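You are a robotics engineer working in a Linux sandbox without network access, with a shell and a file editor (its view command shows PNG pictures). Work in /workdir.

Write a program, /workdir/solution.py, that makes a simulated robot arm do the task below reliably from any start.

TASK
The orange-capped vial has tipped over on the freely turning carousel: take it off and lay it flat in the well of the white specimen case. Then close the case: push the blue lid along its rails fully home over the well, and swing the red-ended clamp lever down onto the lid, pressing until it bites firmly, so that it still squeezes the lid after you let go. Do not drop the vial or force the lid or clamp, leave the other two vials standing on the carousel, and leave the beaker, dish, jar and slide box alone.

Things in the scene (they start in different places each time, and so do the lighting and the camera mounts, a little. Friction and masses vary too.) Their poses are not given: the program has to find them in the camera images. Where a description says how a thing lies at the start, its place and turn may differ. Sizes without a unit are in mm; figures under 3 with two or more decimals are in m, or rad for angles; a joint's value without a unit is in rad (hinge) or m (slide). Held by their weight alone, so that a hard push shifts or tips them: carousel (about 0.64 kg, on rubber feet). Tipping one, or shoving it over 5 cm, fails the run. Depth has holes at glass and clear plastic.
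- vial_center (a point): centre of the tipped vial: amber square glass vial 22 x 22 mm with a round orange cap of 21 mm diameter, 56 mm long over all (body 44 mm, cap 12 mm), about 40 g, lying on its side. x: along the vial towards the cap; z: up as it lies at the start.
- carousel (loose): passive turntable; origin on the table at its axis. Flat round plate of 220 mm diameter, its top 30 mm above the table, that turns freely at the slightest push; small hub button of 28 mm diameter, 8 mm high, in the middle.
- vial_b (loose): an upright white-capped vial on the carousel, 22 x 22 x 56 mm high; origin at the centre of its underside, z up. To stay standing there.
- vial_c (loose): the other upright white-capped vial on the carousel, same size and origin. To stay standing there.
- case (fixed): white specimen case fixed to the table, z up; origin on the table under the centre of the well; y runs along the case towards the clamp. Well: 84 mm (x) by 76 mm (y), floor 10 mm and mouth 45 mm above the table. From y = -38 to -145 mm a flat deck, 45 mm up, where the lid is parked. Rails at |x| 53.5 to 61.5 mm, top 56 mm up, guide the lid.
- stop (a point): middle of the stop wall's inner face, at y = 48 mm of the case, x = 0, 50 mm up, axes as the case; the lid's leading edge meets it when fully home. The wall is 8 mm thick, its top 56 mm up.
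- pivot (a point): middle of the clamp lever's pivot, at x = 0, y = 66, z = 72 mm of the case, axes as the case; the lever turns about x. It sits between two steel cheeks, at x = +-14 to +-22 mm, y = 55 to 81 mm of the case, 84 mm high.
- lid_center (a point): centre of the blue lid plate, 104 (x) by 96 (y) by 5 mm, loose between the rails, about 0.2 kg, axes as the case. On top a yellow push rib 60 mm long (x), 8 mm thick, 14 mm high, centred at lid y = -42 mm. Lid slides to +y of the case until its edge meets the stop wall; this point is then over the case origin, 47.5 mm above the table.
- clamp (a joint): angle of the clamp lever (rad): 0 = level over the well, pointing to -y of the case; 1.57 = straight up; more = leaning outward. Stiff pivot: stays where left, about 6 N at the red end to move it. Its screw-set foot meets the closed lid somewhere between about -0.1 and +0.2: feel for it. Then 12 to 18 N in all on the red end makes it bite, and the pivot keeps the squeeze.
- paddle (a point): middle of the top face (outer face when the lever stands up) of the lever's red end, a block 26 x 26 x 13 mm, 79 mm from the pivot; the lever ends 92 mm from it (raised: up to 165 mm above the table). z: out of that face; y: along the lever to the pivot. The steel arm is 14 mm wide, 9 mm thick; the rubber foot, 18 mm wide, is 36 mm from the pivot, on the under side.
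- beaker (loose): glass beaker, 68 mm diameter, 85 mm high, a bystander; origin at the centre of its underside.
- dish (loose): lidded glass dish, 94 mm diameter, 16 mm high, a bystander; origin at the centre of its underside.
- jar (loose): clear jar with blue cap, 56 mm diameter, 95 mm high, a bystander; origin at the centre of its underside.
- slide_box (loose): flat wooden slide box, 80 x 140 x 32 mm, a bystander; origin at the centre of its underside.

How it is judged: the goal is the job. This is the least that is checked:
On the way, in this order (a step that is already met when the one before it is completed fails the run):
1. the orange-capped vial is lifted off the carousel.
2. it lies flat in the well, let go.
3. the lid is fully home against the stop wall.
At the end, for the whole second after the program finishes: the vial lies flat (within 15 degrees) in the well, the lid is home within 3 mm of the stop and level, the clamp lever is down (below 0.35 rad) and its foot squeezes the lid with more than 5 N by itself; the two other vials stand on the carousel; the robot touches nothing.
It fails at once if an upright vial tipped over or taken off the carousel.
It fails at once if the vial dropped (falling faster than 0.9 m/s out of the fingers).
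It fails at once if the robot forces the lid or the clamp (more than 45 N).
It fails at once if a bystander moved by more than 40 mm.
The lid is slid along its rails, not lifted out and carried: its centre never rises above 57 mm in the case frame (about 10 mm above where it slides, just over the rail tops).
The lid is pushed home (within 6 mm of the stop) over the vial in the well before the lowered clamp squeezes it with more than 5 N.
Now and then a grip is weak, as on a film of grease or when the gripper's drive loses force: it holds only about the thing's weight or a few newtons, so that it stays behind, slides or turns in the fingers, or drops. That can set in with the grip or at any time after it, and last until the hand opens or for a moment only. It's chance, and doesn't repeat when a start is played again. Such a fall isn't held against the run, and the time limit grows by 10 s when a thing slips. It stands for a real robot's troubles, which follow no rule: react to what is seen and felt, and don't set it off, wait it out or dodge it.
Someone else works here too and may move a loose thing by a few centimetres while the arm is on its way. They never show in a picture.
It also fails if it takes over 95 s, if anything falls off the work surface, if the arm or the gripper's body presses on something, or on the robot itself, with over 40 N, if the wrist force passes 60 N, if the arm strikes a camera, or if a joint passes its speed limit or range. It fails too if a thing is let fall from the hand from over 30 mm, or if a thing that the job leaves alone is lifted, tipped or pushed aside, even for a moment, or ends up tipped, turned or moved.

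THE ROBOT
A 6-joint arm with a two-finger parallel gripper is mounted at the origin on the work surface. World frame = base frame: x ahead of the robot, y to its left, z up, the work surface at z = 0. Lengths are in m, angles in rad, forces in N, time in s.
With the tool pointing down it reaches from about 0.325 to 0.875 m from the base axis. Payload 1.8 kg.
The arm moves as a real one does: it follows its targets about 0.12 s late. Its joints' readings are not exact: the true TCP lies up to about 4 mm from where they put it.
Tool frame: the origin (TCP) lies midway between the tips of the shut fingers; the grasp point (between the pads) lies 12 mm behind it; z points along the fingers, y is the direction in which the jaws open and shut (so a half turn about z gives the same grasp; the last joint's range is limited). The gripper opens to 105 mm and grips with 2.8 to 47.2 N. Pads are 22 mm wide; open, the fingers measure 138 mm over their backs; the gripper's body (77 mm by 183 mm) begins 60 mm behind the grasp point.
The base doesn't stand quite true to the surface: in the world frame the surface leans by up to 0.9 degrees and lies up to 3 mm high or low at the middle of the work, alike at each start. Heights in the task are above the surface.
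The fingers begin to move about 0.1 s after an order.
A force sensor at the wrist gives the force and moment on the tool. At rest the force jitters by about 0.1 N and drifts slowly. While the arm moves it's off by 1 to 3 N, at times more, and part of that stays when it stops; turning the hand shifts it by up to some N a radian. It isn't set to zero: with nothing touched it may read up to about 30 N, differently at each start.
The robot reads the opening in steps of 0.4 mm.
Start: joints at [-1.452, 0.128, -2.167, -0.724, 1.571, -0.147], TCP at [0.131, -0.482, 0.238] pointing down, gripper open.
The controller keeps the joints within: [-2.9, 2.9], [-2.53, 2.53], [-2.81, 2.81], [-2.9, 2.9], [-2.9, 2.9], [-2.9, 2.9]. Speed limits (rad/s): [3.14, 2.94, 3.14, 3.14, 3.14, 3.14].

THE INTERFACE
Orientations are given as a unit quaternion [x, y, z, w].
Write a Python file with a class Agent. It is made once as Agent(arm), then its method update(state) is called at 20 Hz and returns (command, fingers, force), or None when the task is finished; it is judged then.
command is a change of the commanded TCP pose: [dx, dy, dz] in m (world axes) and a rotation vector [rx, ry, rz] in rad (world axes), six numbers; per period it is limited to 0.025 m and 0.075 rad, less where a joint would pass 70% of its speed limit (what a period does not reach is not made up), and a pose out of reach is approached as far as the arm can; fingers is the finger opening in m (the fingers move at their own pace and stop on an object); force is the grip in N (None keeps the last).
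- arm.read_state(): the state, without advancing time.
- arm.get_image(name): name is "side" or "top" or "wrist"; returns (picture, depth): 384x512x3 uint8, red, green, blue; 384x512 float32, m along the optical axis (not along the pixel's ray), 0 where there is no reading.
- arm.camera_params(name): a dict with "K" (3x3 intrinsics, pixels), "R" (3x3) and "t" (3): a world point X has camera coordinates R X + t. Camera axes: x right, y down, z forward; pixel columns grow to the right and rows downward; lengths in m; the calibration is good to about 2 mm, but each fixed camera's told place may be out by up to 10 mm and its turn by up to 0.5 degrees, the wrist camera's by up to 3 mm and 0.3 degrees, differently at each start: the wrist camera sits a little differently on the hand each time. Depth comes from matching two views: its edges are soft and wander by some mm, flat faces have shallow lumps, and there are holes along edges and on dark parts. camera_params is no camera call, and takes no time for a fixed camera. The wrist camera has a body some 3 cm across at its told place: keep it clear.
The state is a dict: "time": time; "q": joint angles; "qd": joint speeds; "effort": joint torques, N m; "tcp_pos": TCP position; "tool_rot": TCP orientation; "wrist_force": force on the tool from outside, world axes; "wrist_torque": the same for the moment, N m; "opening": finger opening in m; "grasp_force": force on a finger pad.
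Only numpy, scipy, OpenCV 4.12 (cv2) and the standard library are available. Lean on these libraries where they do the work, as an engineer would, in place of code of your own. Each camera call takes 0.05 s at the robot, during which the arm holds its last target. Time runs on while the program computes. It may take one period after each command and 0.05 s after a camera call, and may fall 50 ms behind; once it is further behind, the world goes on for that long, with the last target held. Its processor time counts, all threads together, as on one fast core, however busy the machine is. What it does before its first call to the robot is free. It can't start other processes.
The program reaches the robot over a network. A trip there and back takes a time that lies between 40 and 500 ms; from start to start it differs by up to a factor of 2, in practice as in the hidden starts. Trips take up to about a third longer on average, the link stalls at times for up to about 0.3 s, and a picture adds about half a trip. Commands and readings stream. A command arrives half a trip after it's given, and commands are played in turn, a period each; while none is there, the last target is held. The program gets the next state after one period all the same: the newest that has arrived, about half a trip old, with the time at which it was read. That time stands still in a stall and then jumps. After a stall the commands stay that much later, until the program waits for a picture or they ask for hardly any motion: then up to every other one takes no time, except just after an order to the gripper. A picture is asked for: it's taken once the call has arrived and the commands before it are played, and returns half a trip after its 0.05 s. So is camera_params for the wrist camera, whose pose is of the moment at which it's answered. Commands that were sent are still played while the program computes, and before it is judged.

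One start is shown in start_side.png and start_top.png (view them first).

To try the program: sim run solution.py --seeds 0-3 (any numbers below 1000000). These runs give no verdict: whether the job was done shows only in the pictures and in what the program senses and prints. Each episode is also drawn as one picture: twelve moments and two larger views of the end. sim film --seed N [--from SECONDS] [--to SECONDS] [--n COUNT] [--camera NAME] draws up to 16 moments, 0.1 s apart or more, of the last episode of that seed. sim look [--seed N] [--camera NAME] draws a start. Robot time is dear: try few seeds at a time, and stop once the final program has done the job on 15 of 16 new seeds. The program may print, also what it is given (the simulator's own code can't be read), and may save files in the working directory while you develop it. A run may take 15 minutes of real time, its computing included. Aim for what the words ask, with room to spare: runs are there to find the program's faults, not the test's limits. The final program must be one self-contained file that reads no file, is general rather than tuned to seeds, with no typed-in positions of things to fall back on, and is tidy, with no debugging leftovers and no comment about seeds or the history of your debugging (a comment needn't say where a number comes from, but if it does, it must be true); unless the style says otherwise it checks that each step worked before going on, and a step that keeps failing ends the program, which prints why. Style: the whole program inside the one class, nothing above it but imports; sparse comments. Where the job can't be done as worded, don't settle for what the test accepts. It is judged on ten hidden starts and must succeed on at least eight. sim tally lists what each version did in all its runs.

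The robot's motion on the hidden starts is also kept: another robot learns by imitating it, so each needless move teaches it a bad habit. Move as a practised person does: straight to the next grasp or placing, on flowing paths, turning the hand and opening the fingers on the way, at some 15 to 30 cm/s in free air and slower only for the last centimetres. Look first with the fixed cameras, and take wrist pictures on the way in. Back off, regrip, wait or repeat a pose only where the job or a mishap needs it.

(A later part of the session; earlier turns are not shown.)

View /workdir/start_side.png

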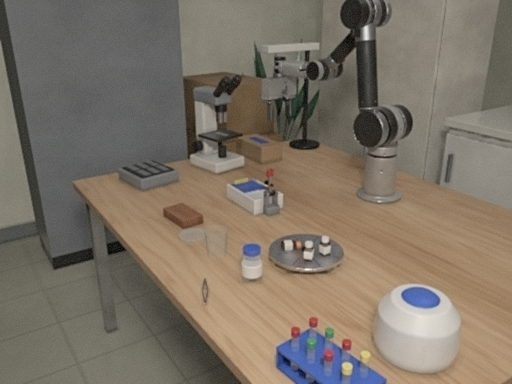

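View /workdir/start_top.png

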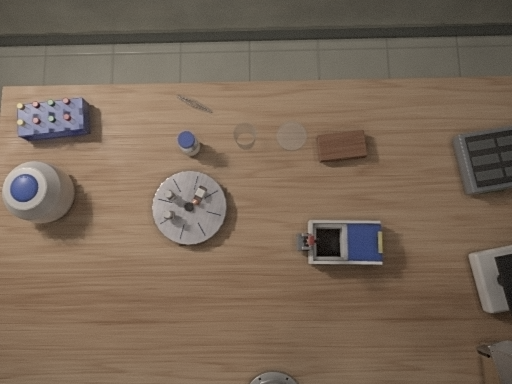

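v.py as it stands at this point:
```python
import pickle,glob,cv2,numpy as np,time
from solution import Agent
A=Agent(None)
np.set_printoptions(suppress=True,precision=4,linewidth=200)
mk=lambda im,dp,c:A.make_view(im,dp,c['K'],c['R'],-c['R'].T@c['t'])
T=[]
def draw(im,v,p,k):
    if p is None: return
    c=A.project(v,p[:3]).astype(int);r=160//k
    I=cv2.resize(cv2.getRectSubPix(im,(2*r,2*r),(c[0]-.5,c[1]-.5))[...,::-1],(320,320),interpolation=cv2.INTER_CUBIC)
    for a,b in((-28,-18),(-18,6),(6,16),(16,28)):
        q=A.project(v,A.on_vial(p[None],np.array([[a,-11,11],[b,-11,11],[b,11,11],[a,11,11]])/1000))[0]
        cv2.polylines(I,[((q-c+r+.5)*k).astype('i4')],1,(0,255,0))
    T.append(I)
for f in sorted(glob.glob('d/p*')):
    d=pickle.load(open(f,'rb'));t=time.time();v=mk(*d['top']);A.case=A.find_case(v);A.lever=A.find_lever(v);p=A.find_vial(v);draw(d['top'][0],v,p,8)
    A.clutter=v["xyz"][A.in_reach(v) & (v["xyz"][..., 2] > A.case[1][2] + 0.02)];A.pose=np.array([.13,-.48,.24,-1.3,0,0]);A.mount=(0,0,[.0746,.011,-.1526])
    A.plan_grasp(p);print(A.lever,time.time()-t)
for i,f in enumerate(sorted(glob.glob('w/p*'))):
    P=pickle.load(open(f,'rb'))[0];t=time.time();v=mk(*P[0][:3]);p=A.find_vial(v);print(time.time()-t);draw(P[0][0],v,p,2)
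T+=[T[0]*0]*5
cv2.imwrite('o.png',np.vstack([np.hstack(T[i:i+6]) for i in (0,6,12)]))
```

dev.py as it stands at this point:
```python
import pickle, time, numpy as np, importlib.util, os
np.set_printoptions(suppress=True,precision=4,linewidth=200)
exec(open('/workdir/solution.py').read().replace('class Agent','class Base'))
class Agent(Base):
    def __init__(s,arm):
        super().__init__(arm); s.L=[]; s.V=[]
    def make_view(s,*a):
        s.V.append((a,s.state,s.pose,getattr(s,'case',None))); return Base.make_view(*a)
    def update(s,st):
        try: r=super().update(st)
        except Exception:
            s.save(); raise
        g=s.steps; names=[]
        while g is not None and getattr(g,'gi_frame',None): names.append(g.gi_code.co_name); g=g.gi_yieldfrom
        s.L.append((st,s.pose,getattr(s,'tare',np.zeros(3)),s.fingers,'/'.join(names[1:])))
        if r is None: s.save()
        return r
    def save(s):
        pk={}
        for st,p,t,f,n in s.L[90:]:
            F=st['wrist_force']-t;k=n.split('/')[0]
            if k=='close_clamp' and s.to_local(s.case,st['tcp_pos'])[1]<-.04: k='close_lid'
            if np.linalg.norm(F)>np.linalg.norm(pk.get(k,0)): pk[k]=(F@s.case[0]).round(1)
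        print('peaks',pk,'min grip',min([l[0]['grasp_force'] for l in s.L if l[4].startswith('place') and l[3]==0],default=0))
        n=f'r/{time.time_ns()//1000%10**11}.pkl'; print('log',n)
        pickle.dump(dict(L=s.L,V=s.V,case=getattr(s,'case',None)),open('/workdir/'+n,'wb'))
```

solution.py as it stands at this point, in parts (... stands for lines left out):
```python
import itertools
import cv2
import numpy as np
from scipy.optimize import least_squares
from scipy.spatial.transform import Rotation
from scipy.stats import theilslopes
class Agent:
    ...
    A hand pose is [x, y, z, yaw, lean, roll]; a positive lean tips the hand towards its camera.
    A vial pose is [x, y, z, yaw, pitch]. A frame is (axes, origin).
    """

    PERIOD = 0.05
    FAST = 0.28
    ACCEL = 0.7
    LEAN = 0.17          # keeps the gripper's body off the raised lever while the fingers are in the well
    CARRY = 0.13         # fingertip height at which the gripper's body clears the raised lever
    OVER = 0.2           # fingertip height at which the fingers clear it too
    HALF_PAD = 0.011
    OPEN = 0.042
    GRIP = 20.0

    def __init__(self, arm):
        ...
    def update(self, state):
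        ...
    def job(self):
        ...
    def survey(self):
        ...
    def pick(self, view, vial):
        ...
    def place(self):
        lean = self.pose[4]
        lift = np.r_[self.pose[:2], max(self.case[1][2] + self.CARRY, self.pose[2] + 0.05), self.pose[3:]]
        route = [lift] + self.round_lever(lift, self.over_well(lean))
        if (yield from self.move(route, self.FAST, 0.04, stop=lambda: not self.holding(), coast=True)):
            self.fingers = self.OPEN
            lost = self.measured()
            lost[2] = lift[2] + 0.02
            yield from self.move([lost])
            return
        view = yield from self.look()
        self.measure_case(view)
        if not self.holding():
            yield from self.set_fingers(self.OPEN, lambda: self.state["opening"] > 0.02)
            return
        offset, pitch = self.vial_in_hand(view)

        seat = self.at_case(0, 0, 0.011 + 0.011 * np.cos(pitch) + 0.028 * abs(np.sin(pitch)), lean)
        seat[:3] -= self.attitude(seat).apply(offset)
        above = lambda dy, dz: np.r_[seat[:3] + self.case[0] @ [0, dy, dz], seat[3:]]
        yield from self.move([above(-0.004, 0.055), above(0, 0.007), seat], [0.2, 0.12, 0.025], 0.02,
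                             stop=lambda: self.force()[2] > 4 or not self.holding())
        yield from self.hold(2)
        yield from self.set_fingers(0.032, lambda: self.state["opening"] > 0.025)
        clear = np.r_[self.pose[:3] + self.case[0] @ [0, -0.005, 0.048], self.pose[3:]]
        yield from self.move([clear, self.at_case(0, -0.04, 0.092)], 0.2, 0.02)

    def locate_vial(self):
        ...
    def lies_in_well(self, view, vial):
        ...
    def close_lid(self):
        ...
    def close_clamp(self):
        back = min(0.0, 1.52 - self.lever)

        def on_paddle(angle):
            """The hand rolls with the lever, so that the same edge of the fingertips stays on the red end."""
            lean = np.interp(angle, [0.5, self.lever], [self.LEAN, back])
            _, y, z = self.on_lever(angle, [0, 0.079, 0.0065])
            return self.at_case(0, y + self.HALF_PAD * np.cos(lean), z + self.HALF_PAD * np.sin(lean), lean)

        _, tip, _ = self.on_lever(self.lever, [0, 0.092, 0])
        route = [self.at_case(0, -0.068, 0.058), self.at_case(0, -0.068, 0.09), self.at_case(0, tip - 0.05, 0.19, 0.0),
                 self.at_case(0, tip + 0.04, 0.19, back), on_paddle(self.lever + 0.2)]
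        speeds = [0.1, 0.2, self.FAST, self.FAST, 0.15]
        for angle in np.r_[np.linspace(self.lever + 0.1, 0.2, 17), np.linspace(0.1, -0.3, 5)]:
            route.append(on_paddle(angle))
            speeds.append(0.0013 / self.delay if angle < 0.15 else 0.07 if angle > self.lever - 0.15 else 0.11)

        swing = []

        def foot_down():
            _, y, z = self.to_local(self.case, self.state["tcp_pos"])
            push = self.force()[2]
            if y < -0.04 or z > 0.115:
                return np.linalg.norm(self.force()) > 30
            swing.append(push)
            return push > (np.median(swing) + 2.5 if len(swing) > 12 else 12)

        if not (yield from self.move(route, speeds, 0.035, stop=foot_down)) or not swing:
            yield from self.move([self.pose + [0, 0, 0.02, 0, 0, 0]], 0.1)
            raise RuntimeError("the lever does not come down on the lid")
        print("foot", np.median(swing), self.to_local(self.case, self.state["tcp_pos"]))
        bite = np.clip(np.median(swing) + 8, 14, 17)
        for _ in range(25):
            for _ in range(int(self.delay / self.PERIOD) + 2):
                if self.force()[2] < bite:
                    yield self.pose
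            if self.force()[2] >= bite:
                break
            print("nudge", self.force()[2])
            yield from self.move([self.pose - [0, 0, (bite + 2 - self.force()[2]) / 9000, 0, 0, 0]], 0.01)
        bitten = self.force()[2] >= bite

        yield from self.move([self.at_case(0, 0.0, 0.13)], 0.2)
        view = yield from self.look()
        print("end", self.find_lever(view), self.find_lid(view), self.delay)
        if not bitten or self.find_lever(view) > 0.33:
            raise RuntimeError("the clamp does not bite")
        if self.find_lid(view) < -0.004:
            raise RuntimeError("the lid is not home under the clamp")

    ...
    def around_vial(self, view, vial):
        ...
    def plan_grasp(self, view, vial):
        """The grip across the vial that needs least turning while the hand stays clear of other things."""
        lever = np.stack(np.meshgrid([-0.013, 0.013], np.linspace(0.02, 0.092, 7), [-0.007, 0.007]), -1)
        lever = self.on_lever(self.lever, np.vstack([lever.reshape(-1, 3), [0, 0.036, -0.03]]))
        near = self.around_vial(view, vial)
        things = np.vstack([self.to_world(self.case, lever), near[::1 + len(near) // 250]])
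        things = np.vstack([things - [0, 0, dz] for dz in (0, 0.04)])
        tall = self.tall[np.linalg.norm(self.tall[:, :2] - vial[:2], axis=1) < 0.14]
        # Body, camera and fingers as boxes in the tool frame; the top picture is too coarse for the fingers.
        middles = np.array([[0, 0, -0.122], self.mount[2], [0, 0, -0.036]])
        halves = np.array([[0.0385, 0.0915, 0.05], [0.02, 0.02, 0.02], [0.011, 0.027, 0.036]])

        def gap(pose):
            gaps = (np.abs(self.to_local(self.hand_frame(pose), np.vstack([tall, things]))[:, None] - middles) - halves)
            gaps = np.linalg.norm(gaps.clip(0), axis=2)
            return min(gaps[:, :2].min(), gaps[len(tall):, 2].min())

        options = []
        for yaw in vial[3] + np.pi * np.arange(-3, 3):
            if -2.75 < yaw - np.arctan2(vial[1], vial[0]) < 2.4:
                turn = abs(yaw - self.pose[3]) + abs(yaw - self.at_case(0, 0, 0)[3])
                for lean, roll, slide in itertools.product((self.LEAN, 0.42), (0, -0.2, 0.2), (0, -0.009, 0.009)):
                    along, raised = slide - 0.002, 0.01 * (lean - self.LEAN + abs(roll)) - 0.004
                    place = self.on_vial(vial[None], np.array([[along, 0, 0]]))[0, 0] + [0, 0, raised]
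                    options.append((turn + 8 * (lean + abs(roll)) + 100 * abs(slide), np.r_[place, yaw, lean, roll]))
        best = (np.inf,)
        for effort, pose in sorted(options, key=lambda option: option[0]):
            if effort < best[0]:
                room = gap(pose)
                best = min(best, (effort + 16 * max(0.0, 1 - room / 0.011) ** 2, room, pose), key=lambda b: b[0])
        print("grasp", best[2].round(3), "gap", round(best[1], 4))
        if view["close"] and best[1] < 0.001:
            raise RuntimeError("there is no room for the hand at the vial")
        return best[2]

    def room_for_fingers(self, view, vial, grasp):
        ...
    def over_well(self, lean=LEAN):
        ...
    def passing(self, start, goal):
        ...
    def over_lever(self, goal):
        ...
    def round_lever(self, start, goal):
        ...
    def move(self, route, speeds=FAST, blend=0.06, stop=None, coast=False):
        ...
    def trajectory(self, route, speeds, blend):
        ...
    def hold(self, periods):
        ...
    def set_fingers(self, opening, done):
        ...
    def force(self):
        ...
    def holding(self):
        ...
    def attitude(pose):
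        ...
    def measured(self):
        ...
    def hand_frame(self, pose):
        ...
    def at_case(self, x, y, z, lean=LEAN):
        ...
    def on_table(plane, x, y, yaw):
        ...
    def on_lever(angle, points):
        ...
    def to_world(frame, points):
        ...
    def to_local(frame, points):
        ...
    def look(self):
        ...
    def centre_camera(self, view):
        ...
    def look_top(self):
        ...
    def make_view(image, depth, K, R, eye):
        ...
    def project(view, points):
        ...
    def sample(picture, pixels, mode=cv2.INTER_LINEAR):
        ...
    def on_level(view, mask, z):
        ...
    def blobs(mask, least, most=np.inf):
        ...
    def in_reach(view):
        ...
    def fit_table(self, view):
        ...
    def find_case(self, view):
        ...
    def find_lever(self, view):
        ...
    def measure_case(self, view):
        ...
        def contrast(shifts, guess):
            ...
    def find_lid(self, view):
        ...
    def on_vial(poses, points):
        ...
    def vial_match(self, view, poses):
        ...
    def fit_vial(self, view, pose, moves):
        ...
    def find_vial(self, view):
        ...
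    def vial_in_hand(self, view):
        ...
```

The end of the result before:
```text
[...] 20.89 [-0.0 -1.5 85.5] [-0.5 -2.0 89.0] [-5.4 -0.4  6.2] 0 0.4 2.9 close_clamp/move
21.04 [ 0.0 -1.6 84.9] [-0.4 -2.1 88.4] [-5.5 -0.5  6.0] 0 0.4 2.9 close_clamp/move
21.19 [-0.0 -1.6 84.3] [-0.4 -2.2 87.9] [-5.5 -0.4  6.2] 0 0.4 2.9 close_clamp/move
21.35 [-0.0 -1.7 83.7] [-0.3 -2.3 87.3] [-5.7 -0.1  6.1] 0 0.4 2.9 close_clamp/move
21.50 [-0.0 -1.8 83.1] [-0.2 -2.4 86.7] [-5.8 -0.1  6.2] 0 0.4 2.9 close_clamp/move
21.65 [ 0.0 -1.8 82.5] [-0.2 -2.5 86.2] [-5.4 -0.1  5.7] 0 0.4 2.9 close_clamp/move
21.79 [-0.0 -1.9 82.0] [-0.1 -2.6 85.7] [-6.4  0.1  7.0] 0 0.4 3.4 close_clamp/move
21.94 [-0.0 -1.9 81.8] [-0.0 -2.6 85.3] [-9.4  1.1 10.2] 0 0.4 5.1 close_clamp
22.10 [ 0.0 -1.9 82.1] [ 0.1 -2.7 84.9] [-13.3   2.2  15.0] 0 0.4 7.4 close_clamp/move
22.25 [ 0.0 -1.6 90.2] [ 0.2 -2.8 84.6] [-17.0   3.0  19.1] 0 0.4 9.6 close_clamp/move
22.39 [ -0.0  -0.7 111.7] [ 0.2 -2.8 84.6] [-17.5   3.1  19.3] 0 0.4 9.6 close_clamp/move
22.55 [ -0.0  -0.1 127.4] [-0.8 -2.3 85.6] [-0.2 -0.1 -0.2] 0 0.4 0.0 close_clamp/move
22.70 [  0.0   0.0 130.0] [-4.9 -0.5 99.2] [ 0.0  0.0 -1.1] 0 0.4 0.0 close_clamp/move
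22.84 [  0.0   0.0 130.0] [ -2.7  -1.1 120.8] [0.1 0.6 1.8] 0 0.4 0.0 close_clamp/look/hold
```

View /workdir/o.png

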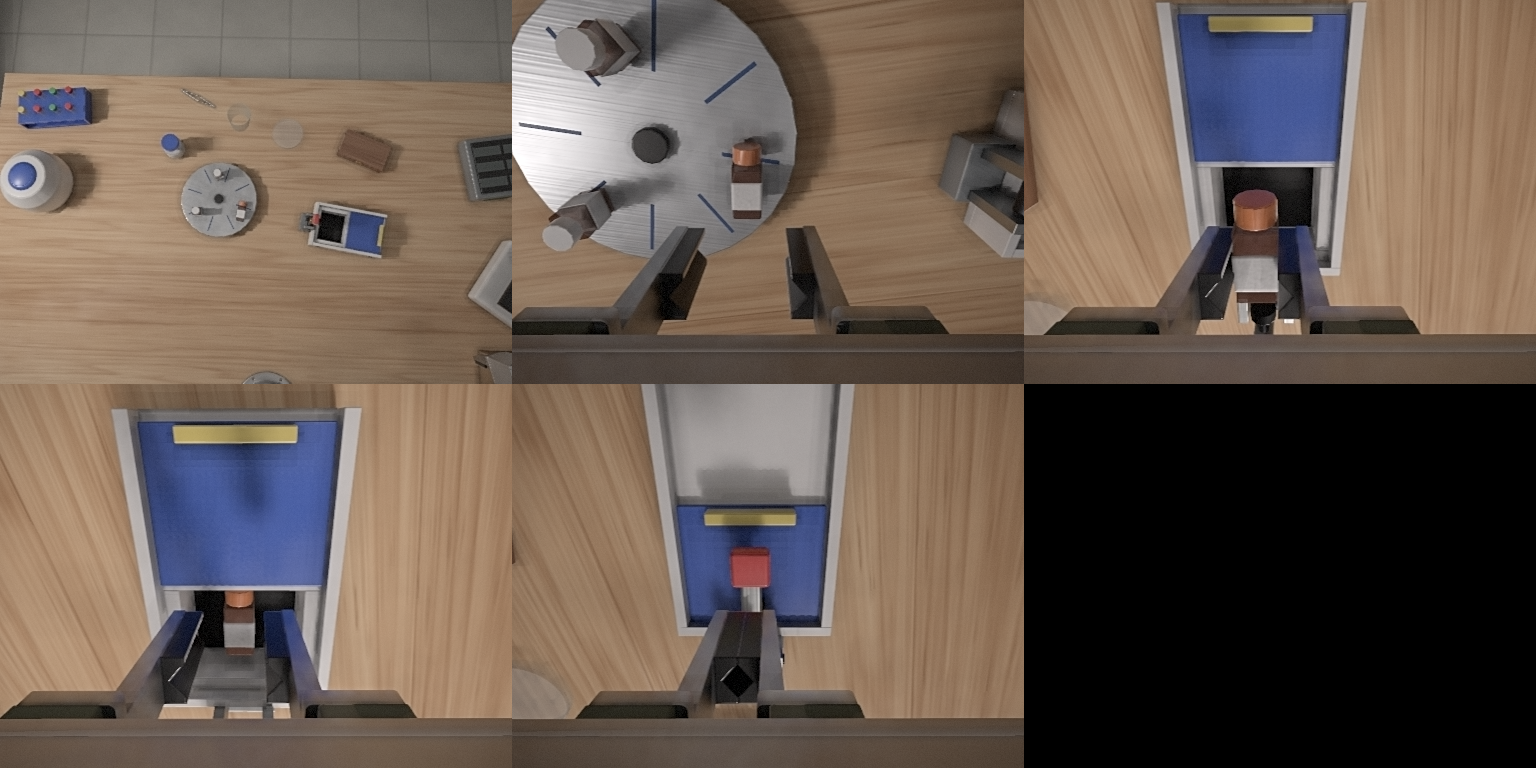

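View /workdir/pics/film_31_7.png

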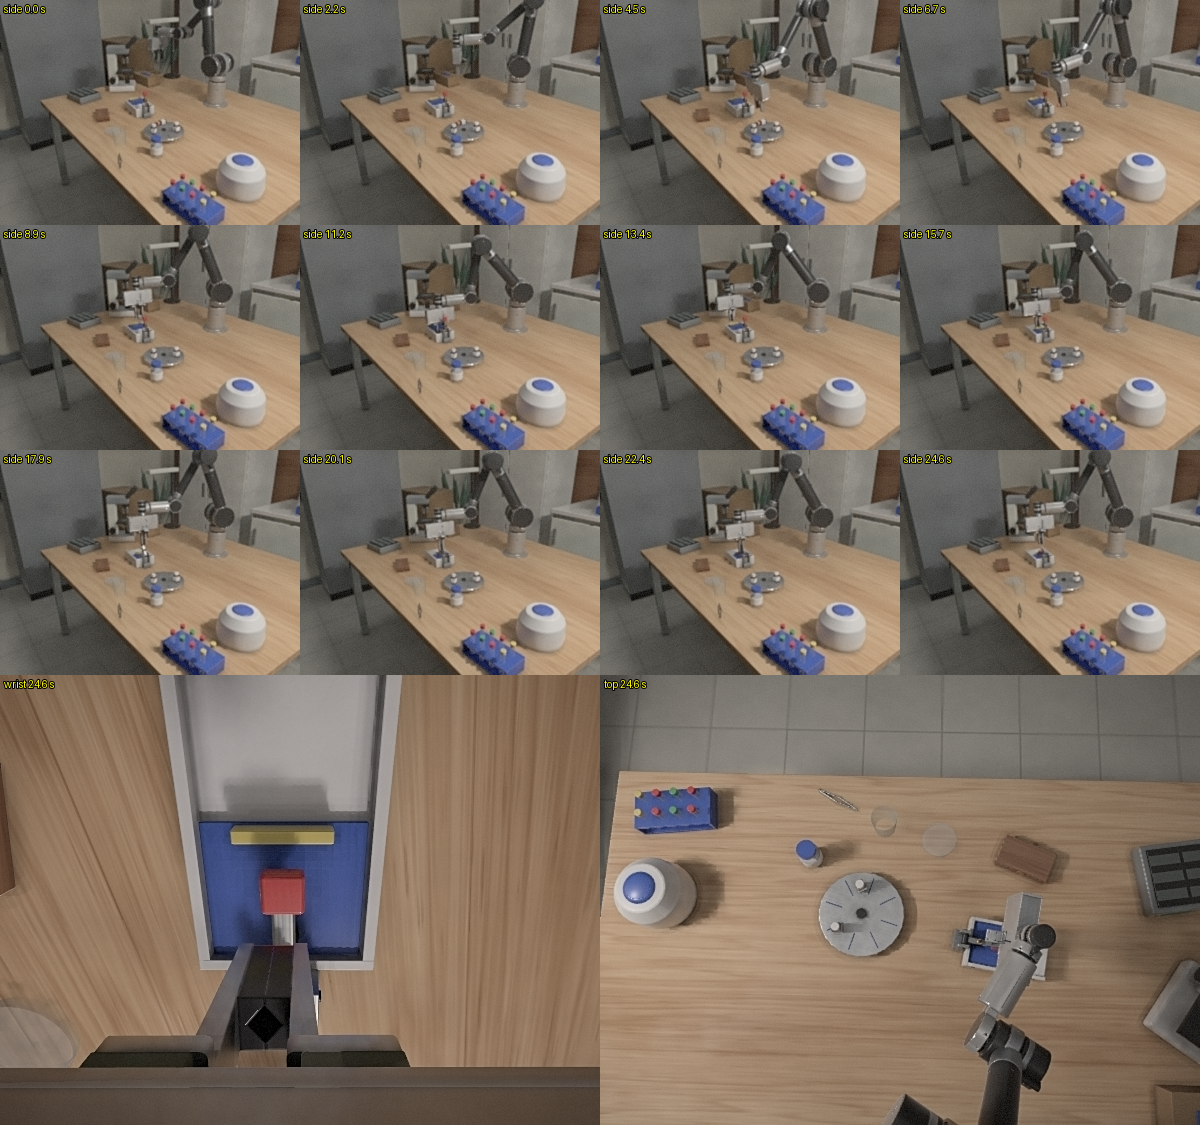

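```bash
cd /workdir; cat > probe2.py <<'E'
exec(open('/workdir/dev.py').read().replace('class Agent(Base)','class Dev(Base)'))
class Agent(Dev):
    def job(s):
        s.fingers=.022;out=[]
        yield from s.move([np.array([.55,0,.35,-1.,0,0]),np.array([.6,.52,.36,-0.86,0,0])]);yield from s.hold(10)
        out.append((s.arm.get_image('side'),s.arm.camera_params('side'),s.arm.read_state()))
        pickle.dump(out,open('/workdir/hand.pkl','wb'))
    def save(s): pass
E
sim run probe2.py --seeds 7; cat > v.py <<'E'
import pickle,cv2,numpy as np
from solution import Agent
from scipy.spatial.transform import Rotation as Ro
(im,dp),c,st=pickle.load(open('hand.pkl','rb'))[0]
A=Agent(None);v=A.make_view(im,dp,c['K'],c['R'],-c['R'].T@c['t']);H=(Ro.from_quat(st['tool_rot']).as_matrix(),st['tcp_pos']);print(A.to_local(H,v['eye']))
x,z=np.meshgrid(np.arange(-130,130,.25),np.arange(-240,20,.25));P=np.dstack([x,0*x,z])/1000
I=cv2.remap(im[...,::-1].copy(),A.project(v,A.to_world(H,P)).astype('f4'),None,cv2.INTER_CUBIC)
L=A.to_local(H,v['xyz'][v['valid']])*1000;L=L[(abs(L[:,1])<100)&(abs(L[:,0])<129)&(L[:,2]<19)&(L[:,2]>-239)]
J=I*0
for a,b,e in L: cv2.circle(J,(int((a+130)*4),int((e+240)*4)),3,(255,int(128+b),int(128-b)),-1)
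for K in (I,J):
    for k in range(40,1040,80): K[::4,k]=(0,255,0)
    for k in range(0,1040,80): K[k,::4]=(0,255,0)
    K[:,520]=(0,0,255);K[960]=(0,0,255)
cv2.imwrite('o.png',np.hstack([I,J]))
E
python3 v.py
```

View /workdir/o.png

```text
seed 7: ran (6.8 s)
  peaks (forces smoothed over 0.04 s; joint_speed as a share of its limit): {'wrist_N': 1.06, 'joint_speed': 0.29}
seed 7 drawn, picture: /workdir/pics/film_32_7.png
1 run
[-0.01543583 -1.02784203 -0.34555996]
```

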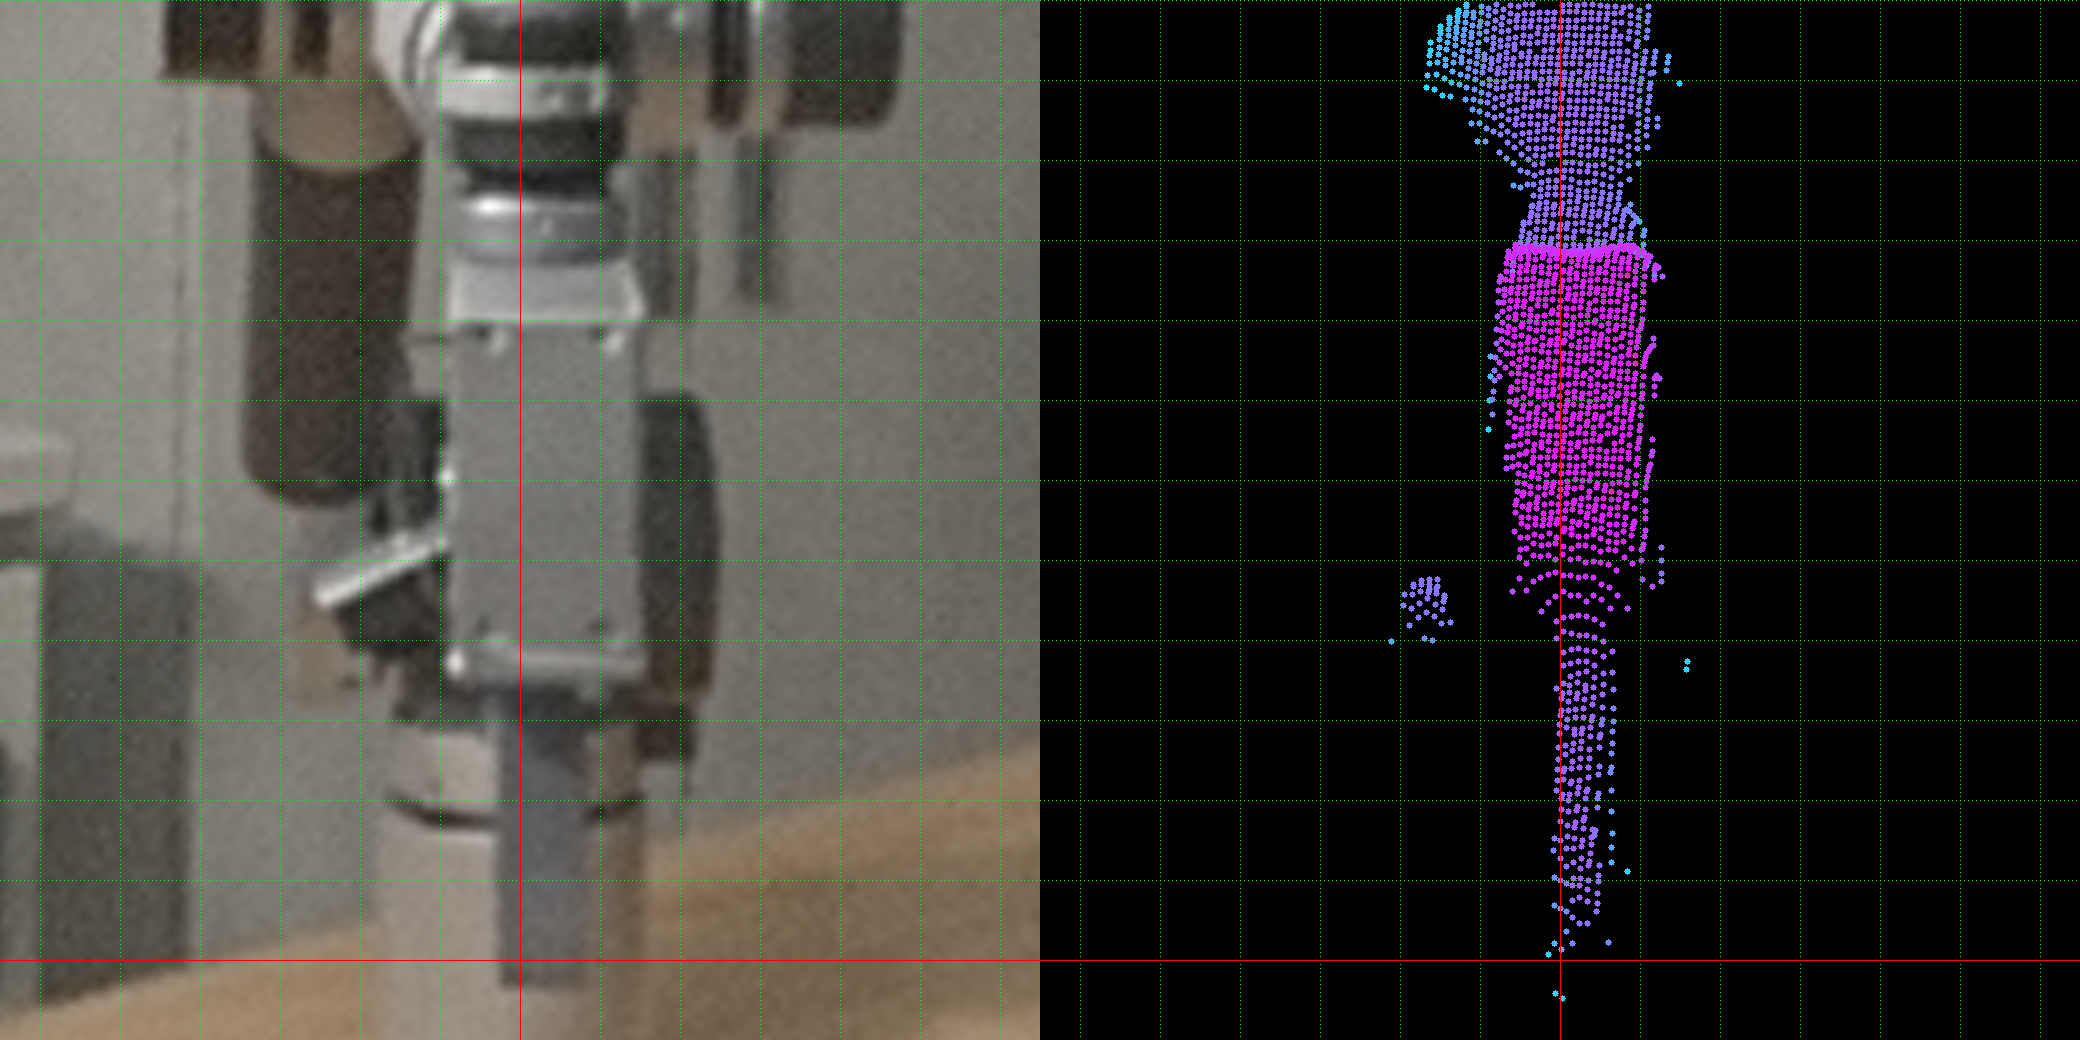

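```bash
cd /workdir; python3 - <<'E'
s=open('solution.py').read()
def between(a,b,new):
    global s
    i=s.index(a);j=s.index(b,i);s=s[:i]+new+s[j:]
def rep(a,b):
    global s
    assert a in s,a
    s=s.replace(a,b)
rep("    LEAN = 0.17          # keeps the gripper's body off the raised lever while the fingers are in the well\n","    LEAN = 0.17\n")
between("        # Body, camera and fingers","        def gap(pose)",'''        # Body, bracket, camera and fingers as boxes in the tool frame; the top picture is too coarse for the fingers.
        middles = np.array([[0, 0, -0.122], [-0.04, 0, -0.096], self.mount[2], [0, 0, -0.036]])
        halves = np.array([[0.024, 0.092, 0.05], [0.017, 0.03, 0.02], [0.02, 0.02, 0.02], [0.011, 0.027, 0.036]])

''')
rep("min(gaps[:, :2].min(), gaps[len(tall):, 2].min())","min(gaps[:, :3].min(), gaps[len(tall):, 3].min())")
rep('''        options = []
''','''        # The vial is gripped with the lean that will keep the hand's bracket off the lever's foot at the well.
        leans = np.interp(self.lever, [1.35, 1.95], [0.38, 0.19]), 0.45
        options = []
''')
rep("itertools.product((self.LEAN, 0.42),","itertools.product(leans,")
rep("seat = self.at_case(0, 0, 0.011","seat = self.at_case(0, -0.001, 0.011")
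rep("self.at_case(0, -0.04, 0.092)","self.at_case(0, -0.028, 0.095)")
rep('''            route.append(on_paddle(angle))
            speeds.append(0.0013''','''            route.append(on_paddle(angle) + inward * 0.024 * (0.05 - min(angle, 0.2)))
            speeds.append(0.0017''')
rep('''        for angle in np.r_[np.linspace(self.lever + 0.1''','''        # The loaded arm gives outwards; drawing in a little on the way down keeps that side load off the lever.
        inward = -np.r_[self.case[1][:2] / np.linalg.norm(self.case[1][:2]), 0, 0, 0, 0]
        for angle in np.r_[np.linspace(self.lever + 0.1''')
rep('''        print("end", self.find_lever(view), self.find_lid(view), self.delay)
        if not bitten or self.find_lever(view) > 0.33:''','''        red = self.to_local(self.case, view["xyz"][view["valid"] & (view["ruddy"] > 0.3) & (view["warm"] > 0.4)])
        red = red[(np.abs(red[:, :2] - [0, -0.012]) < 0.02).all(axis=1) & (red[:, 2] < 0.105)]
        print("end", len(red), np.median(red[:, 2]), self.find_lid(view), self.delay)
        if not bitten or len(red) < 200:''')
open('solution.py','w').write(s)
E
cat > drop.py <<'E'
exec(open('/workdir/dev.py').read().replace('class Agent(Base)','class Dev(Base)'))
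class Agent(Dev):
    n=0; left=0
    def update(s,st):
        r=super().update(st)
        if r is None: return r
        if s.L[-1][4].startswith('place') and s.fingers==0:
            if s.n==0: s.when=np.random.default_rng(int(abs(s.L[0][0]['wrist_force'][0])*1e4)+7).uniform(.15,1); s.d0=np.linalg.norm(s.pose[:3]-s.case[1])
            s.n+=1
            if s.when and np.linalg.norm(s.pose[:3]-s.case[1])<.07+(1-s.when)*(s.d0-.07):
                s.when=0;s.left=3;print('DROP at',s.to_local(s.case,s.pose[:3]),st['time'])
        if s.left: s.left-=1;return r[0],.034,r[2]
        return r
E
sim run drop.py --seeds 7-12 | cut -c1-290
```

```text
seed 7: ran (35.87 s)
  peaks (forces smoothed over 0.04 s; joint_speed as a share of its limit): {'wrist_N': 1.44, 'joint_speed': 0.3}
  printed:
    vial 0.77 [ 0.5266  0.0822  0.0389 -0.1276  0.    ] [0.74 0.4 ]
    grasp [ 0.525  0.082  0.037 -0.128  0.351  0.   ] gap 0.042
    vial 0.79 [ 0.5237  0.0862  0.0417 -0.136   0.0348] [0.73]
    grasp [ 0.522  0.086  0.04  -0.136  0.351  0.   ] gap 0.0422
    free []
    grip 0.021948 19.990788996219635 [ 0.0001 -0.0008  0.0005 -0.0004 -0.0017 -0.0003]
    DROP at [-0.0806  0.1215  0.1299] 7.0667
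    vial 0 None []
    vial 0.81 [ 0.4262 -0.0956  0.0121 -0.1661  0.    ] [0.78]
    The vial is not in the well: fetching it again.
    grasp [ 0.424 -0.095  0.01  -0.166  0.351  0.   ] gap 0.0
    vial 0 None []
    vial 0 None []
    vial 0 None []
    vial 0.81 [ 0.4263 -0.0956  0.0125 -0.1724  0.    ] [0.78]
    The vial is not in the well: fetching it again.
    grasp [ 0.424 -0.095  0.01  -0.172  0.351  0.   ] gap 0.0
    vial 0 None []
    vial 0 None []
    vial 0 None []
    vial 0.81 [ 0.4264 -0.0956  0.0103 -0.1661  0.    ] [0.78]
    The vial is not in the well: fetching it again.
    grasp [ 0.424 -0.095  0.008 -0.166  0.351  0.   ] gap 0.0
    vial 0 None []
    vial 0 None []
    vial 0 None []
    vial 0.81 [ 0.4263 -0.096   0.0097 -0.1654  0.    ] [0.78]
    The vial is not in the well: fetching it again.
    grasp [ 0.424 -0.096  0.007 -0.165  0.351  0.   ] gap 0.0
    vial 0 None []
    vial 0 None []
    vial 0 None []
    vial 0.81 [ 0.4264 -0.0957  0.0108 -0.1745  0.    ] [0.78 0.36]
    The vial is not in the well: fetching it again.
    Stopped: the vial could not be laid in the well
    peaks {'pick': array([ 2.5, -3. , -1.8]), 'place': array([ 2.4, -2.6, -2.1]), 'locate_vial': array([ 3.1, -2.7, -0.1]), '': array([ 2. , -2.8,  0.3])} min grip 0.0
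    log r/22165966127.pkl
seed 8: ran (38.73 s)
  peaks (forces smoothed over 0.04 s; joint_speed as a share of its limit): {'wrist_N': 1.66, 'joint_speed': 0.29}
  printed:
    vial 0.77 [0.4874 0.1958 0.0445 2.4974 0.    ] [0.73 0.4  0.39]
    grasp [ 0.489  0.195  0.042 -0.644  0.358  0.   ] gap 0.0439
    vial 0.79 [ 0.4834  0.2018  0.0438  2.489  -0.0095] [0.68]
    grasp [ 0.485  0.201  0.042 -0.653  0.358  0.   ] gap 0.0387
    free []
    grip 0.021948 19.948235750198364 [-0.0001 -0.0004  0.0005  0.0001 -0.0016 -0.001 ]
    DROP at [-0.0805  0.1313  0.1298] 7.7917
    vial 0 None []
    vial 0.78 [ 0.4854 -0.0845  0.0085 -0.0791  0.    ] [0.75]
    The vial is not in the well: fetching it again.
    grasp [ 0.483 -0.084  0.006 -0.079  0.358  0.   ] gap 0.0
    vial 0 None []
    vial 0 None []
    vial 0 None []
    vial 0.78 [ 0.4852 -0.0841  0.0113 -0.0784  0.    ] [0.74 0.41]
    The vial is not in the well: fetching it again.
    grasp [ 0.483 -0.084  0.009 -0.078  0.358  0.   ] gap 0.0
    vial 0 None []
    vial 0 None []
    vial 0 None []
    vial 0.77 [ 0.4852 -0.0842  0.0109 -0.0784  0.    ] [0.75 0.4  0.4 ]
    The vial is not in the well: fetching it again.
    grasp [ 0.483 -0.084  0.009 -0.078  0.358  0.   ] gap 0.0
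    vial 0 None []
    vial 0 None []
    vial 0 None []
    vial 0.78 [ 0.4852 -0.0846  0.0096 -0.0812  0.    ] [0.75 0.39 0.38]
    The vial is not in the well: fetching it again.
    grasp [ 0.483 -0.084  0.008 -0.081  0.358  0.   ] gap 0.0
    vial 0 None []
    vial 0 None []
    vial 0 None []
    vial 0.77 [ 0.4853 -0.0845  0.0087 -0.0714  0.    ] [0.75 0.45 0.39]
    The vial is not in the well: fetching it again.
    Stopped: the vial could not be laid in the well
    peaks {'pick': array([-8.7, -0.8,  0.3]), 'place': array([-4.6,  2.1,  0. ]), 'locate_vial': array([-8.4,  0.9,  0.6]), '': array([-8.2,  1.6, -0. ])} min grip 0.0
    log r/22168007092.pkl
seed 9: ran (33.8 s, 0.07 s of it while the program computed)
  peaks (forces smoothed over 0.04 s; joint_speed as a share of its limit): {'wrist_N': 16.99, 'joint_speed': 0.46}
  printed:
    vial 0.84 [0.3716 0.2861 0.0486 1.0367 0.    ] [0.83 0.4 ]
    grasp [0.371 0.284 0.045 1.037 0.199 0.   ] gap 0.0584
    vial 0.85 [0.3565 0.2834 0.0445 1.0283 0.0378] [0.76]
    grasp [0.355 0.282 0.041 1.028 0.199 0.   ] gap 0.0551
    free []
    grip 0.021948 19.9772509932518 [-0.0002 -0.0004  0.0005  0.001  -0.0013 -0.0001]
    DROP at [-0.0405  0.4385  0.1279] 7.6667
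    vial 0.85 [0.4133 0.1095 0.013  1.512  0.0498] [0.78]
    The vial is not in the well: fetching it again.
    grasp [ 0.413  0.108  0.009 -1.63   0.199  0.   ] gap 0.0855
    vial 0.84 [0.4108 0.1072 0.0126 1.5113 0.0278] [0.74]
    grasp [ 0.411  0.105  0.009 -1.63   0.199  0.   ] gap 0.0896
    free []
    grip 0.021948 19.981857240200043 [-0.0005 -0.0004  0.0003 -0.0002 -0.0023 -0.002 ]
    case [-0.0105 -0.0029  0.0235] 50 0.00016
    lid at -0.09194904161462875
    in hand 0.67 [-0.003  -0.     -0.0028] [-0.0033  0.0006 -0.0041] 0.032813695273172384
    vial 0.81 [ 0.4549 -0.2744  0.0216  1.7453 -0.0108] [0.69]
    well 0.0007424425441397265 -0.002193272885179827 0.020877521281728727
    lid True -0.0007669300169388313
    foot 6.154050880317793 [ 0.0032 -0.0063  0.0918]
    nudge 13.694282993578753
    nudge 13.207408857217626
    end 1303 0.08887513528561548 -0.007592882293041094 0.34773333333332934
    Stopped: the lid is not home under the clamp
    peaks {'pick': array([ 1.9, -5.4,  0. ]), 'place': array([ 3.6, -1.3,  0.3]), 'locate_vial': array([ 3.1,  0.7, -0.1]), 'close_lid': array([-2.9, -9.8, -0.2]), 'close_clamp': array([-3.6,  2.7, 17. ]), '': array([-0.1,  0.2,  0.3])} min grip 0.0
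    log r/22169815960.pkl
seed 10: ran (33.23 s, 0.07 s of it while the program computed)
  peaks (forces smoothed over 0.04 s; joint_speed as a share of its limit): {'wrist_N': 20.99, 'joint_speed': 0.42}
  printed:
    vial 0.75 [ 0.479   0.3168  0.0376 -2.0328  0.    ] [0.73]
    grasp [ 0.48   0.319  0.034 -2.033  0.256  0.   ] gap 0.0169
    vial 0.84 [ 0.4754  0.3158  0.0403 -2.0403 -0.0406] [0.7]
    grasp [ 0.476  0.318  0.037 -2.04   0.256  0.   ] gap 0.0153
    free []
    grip 0.021948 19.976297914981842 [-0.0004 -0.0004  0.0002  0.0004 -0.0031 -0.0011]
    DROP at [-0.1751  0.2042  0.1266] 7.5
    vial 0.79 [ 0.5919  0.0513  0.0075 -2.5121  0.0165] [0.71]
    The vial is not in the well: fetching it again.
    grasp [ 0.586  0.047  0.006 -2.512  0.256  0.2  ] gap 0.0116
    vial 0.82 [ 0.5944  0.0493  0.0087 -2.5324 -0.029 ] [0.76]
    grasp [ 0.589  0.045  0.008 -2.532  0.256  0.2  ] gap 0.0096
    free [0.058]
    grip 0.023808 19.413771255648555 [ 0.0009 -0.0002  0.0024  0.0008  0.0024  0.0029]
    case [-0.001   0.0063  0.0068] 52 0.00028
    lid at -0.1114647917334866
    in hand 0.67 [-0.0058  0.      0.0029] [-0.0066  0.0007  0.0021] -0.0179543557870703
    vial 0.81 [ 0.6364 -0.0794  0.0169 -1.7229  0.0169] [0.69 0.3  0.29]
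    well -0.002285437775685674 -0.0029532672650785744 0.02091622300738839
    lid True 0.0035113151423624422
    foot 5.979015045428495 [ 0.0024 -0.005   0.0839]
    end 1306 0.07814477126375823 -0.0022155804028301876 0.3699999999999998
    peaks {'pick': array([-11.3,  -2.8,  18.7]), 'place': array([ 1.6, -0.9, 10.1]), 'locate_vial': array([ 1.6, -0.4,  1.5]), 'close_lid': array([ -2.4, -10.1,  -0.6]), 'close_clamp': array([-0.1, -1.5, 16.2]), '': array([-0.4, -0.3,  0.9])} min grip 0.0
    log r/22171743206.pkl
seed 11: ran (13.65 s)
  peaks (forces smoothed over 0.04 s; joint_speed as a share of its limit): {'wrist_N': 1.65, 'joint_speed': 0.41}
  printed:
    vial 0.8 [ 0.6434  0.1719  0.042  -2.0629  0.    ] [0.8  0.42 0.22]
    grasp [ 0.644  0.174  0.039 -2.063  0.288  0.   ] gap 0.0328
    vial 0.78 [ 0.6526  0.1754  0.0408 -2.072   0.0056] [0.71]
    grasp [ 0.654  0.177  0.038 -2.072  0.288  0.   ] gap 0.0292
    free [0.1072]
    grip 0.021948 19.959212243556976 [-0.0001 -0.0005  0.0003 -0.0001 -0.0024 -0.0009]
    DROP at [-0.0831  0.1077  0.13  ] 7.7333
    vial 0.45 [ 0.5069 -0.0754  0.0434  2.8317 -0.8173] [0.7]
    vial 0.8 [ 0.5037 -0.0363  0.0143 -2.3735  0.    ] [0.77 0.54 0.22]
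    The vial is not in the well: fetching it again.
    grasp [ 0.505 -0.035  0.011 -2.373  0.288  0.   ] gap 0.0175
    vial 0.81 [ 0.5125 -0.0314  0.0099 -2.384   0.0284] [0.79]
    grasp [ 0.514 -0.03   0.007 -2.384  0.288  0.   ] gap 0.0
    Stopped: there is no room for the hand at the vial
    peaks {'pick': array([-2.5,  1.9,  0.4]), 'place': array([ 2.2, -0.4,  0.6]), 'locate_vial': array([ 0.3,  0.7, -0.4]), '': array([ 0.2, -0.4, -0.5])} min grip 0.0
    log r/22177278081.pkl
seed 12: ran (28.32 s, 0.07 s of it while the program computed)
  peaks (forces smoothed over 0.04 s; joint_speed as a share of its limit): {'wrist_N': 17.36, 'joint_speed': 0.31}
  printed:
    vial 0.77 [ 0.541   0.2434  0.0491 -2.6544  0.    ] [0.74]
    grasp [0.543 0.244 0.047 0.487 0.332 0.   ] gap 0.0257
    vial 0.79 [ 0.5379  0.2411  0.0432 -2.6516 -0.0006] [0.72]
    grasp [0.54  0.242 0.041 0.49  0.332 0.   ] gap 0.0123
    free [0.0401]
    grip 0.021948 19.94824379682541 [-0.0004  0.0001  0.0005  0.0014 -0.0016 -0.0003]
    case [-0.0007 -0.0074  0.0033] 59 0.0001
    lid at -0.10900394346011377
    in hand 0.68 [-0.0023  0.     -0.0012] [-0.0029  0.0007 -0.0022] -0.009617031939653652
    DROP at [-0.0009 -0.013   0.1219] 10.9
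    vial 0.8 [ 0.5857 -0.0907  0.0206  0.3379  0.1488] [0.78 0.44]
    well -0.014514485466288233 -0.003020873015060124 0.019961445429504794
    lid True -0.0031077589984936788
    foot 5.418461469593921 [ 0.004  -0.0017  0.0922]
    nudge 12.394280908419509
    nudge 12.278884224599667
    end 1332 0.09003117963165871 -0.0002575653171380879 0.47
    peaks {'pick': array([0.7, 0.8, 1.5]), 'place': array([ 3.8, -0.9, 13.6]), 'locate_vial': array([-0. , -0.7,  0.8]), 'close_lid': array([ -2.9, -11.9,   0.1]), 'close_clamp': array([-4.1,  0.8, 17.1]), '': array([-0.9,  0.4, -0.3])} min grip 0.0
    log r/22193998294.pkl
seed 7 drawn, picture: /workdir/pics/film_38_7.png
seed 8 drawn, picture: /workdir/pics/film_38_8.png
seed 9 drawn, picture: /workdir/pics/film_38_9.png
seed 10 drawn, picture: /workdir/pics/film_38_10.png
seed 11 drawn, picture: /workdir/pics/film_38_11.png
seed 12 drawn, picture: /workdir/pics/film_38_12.png
6 run
```

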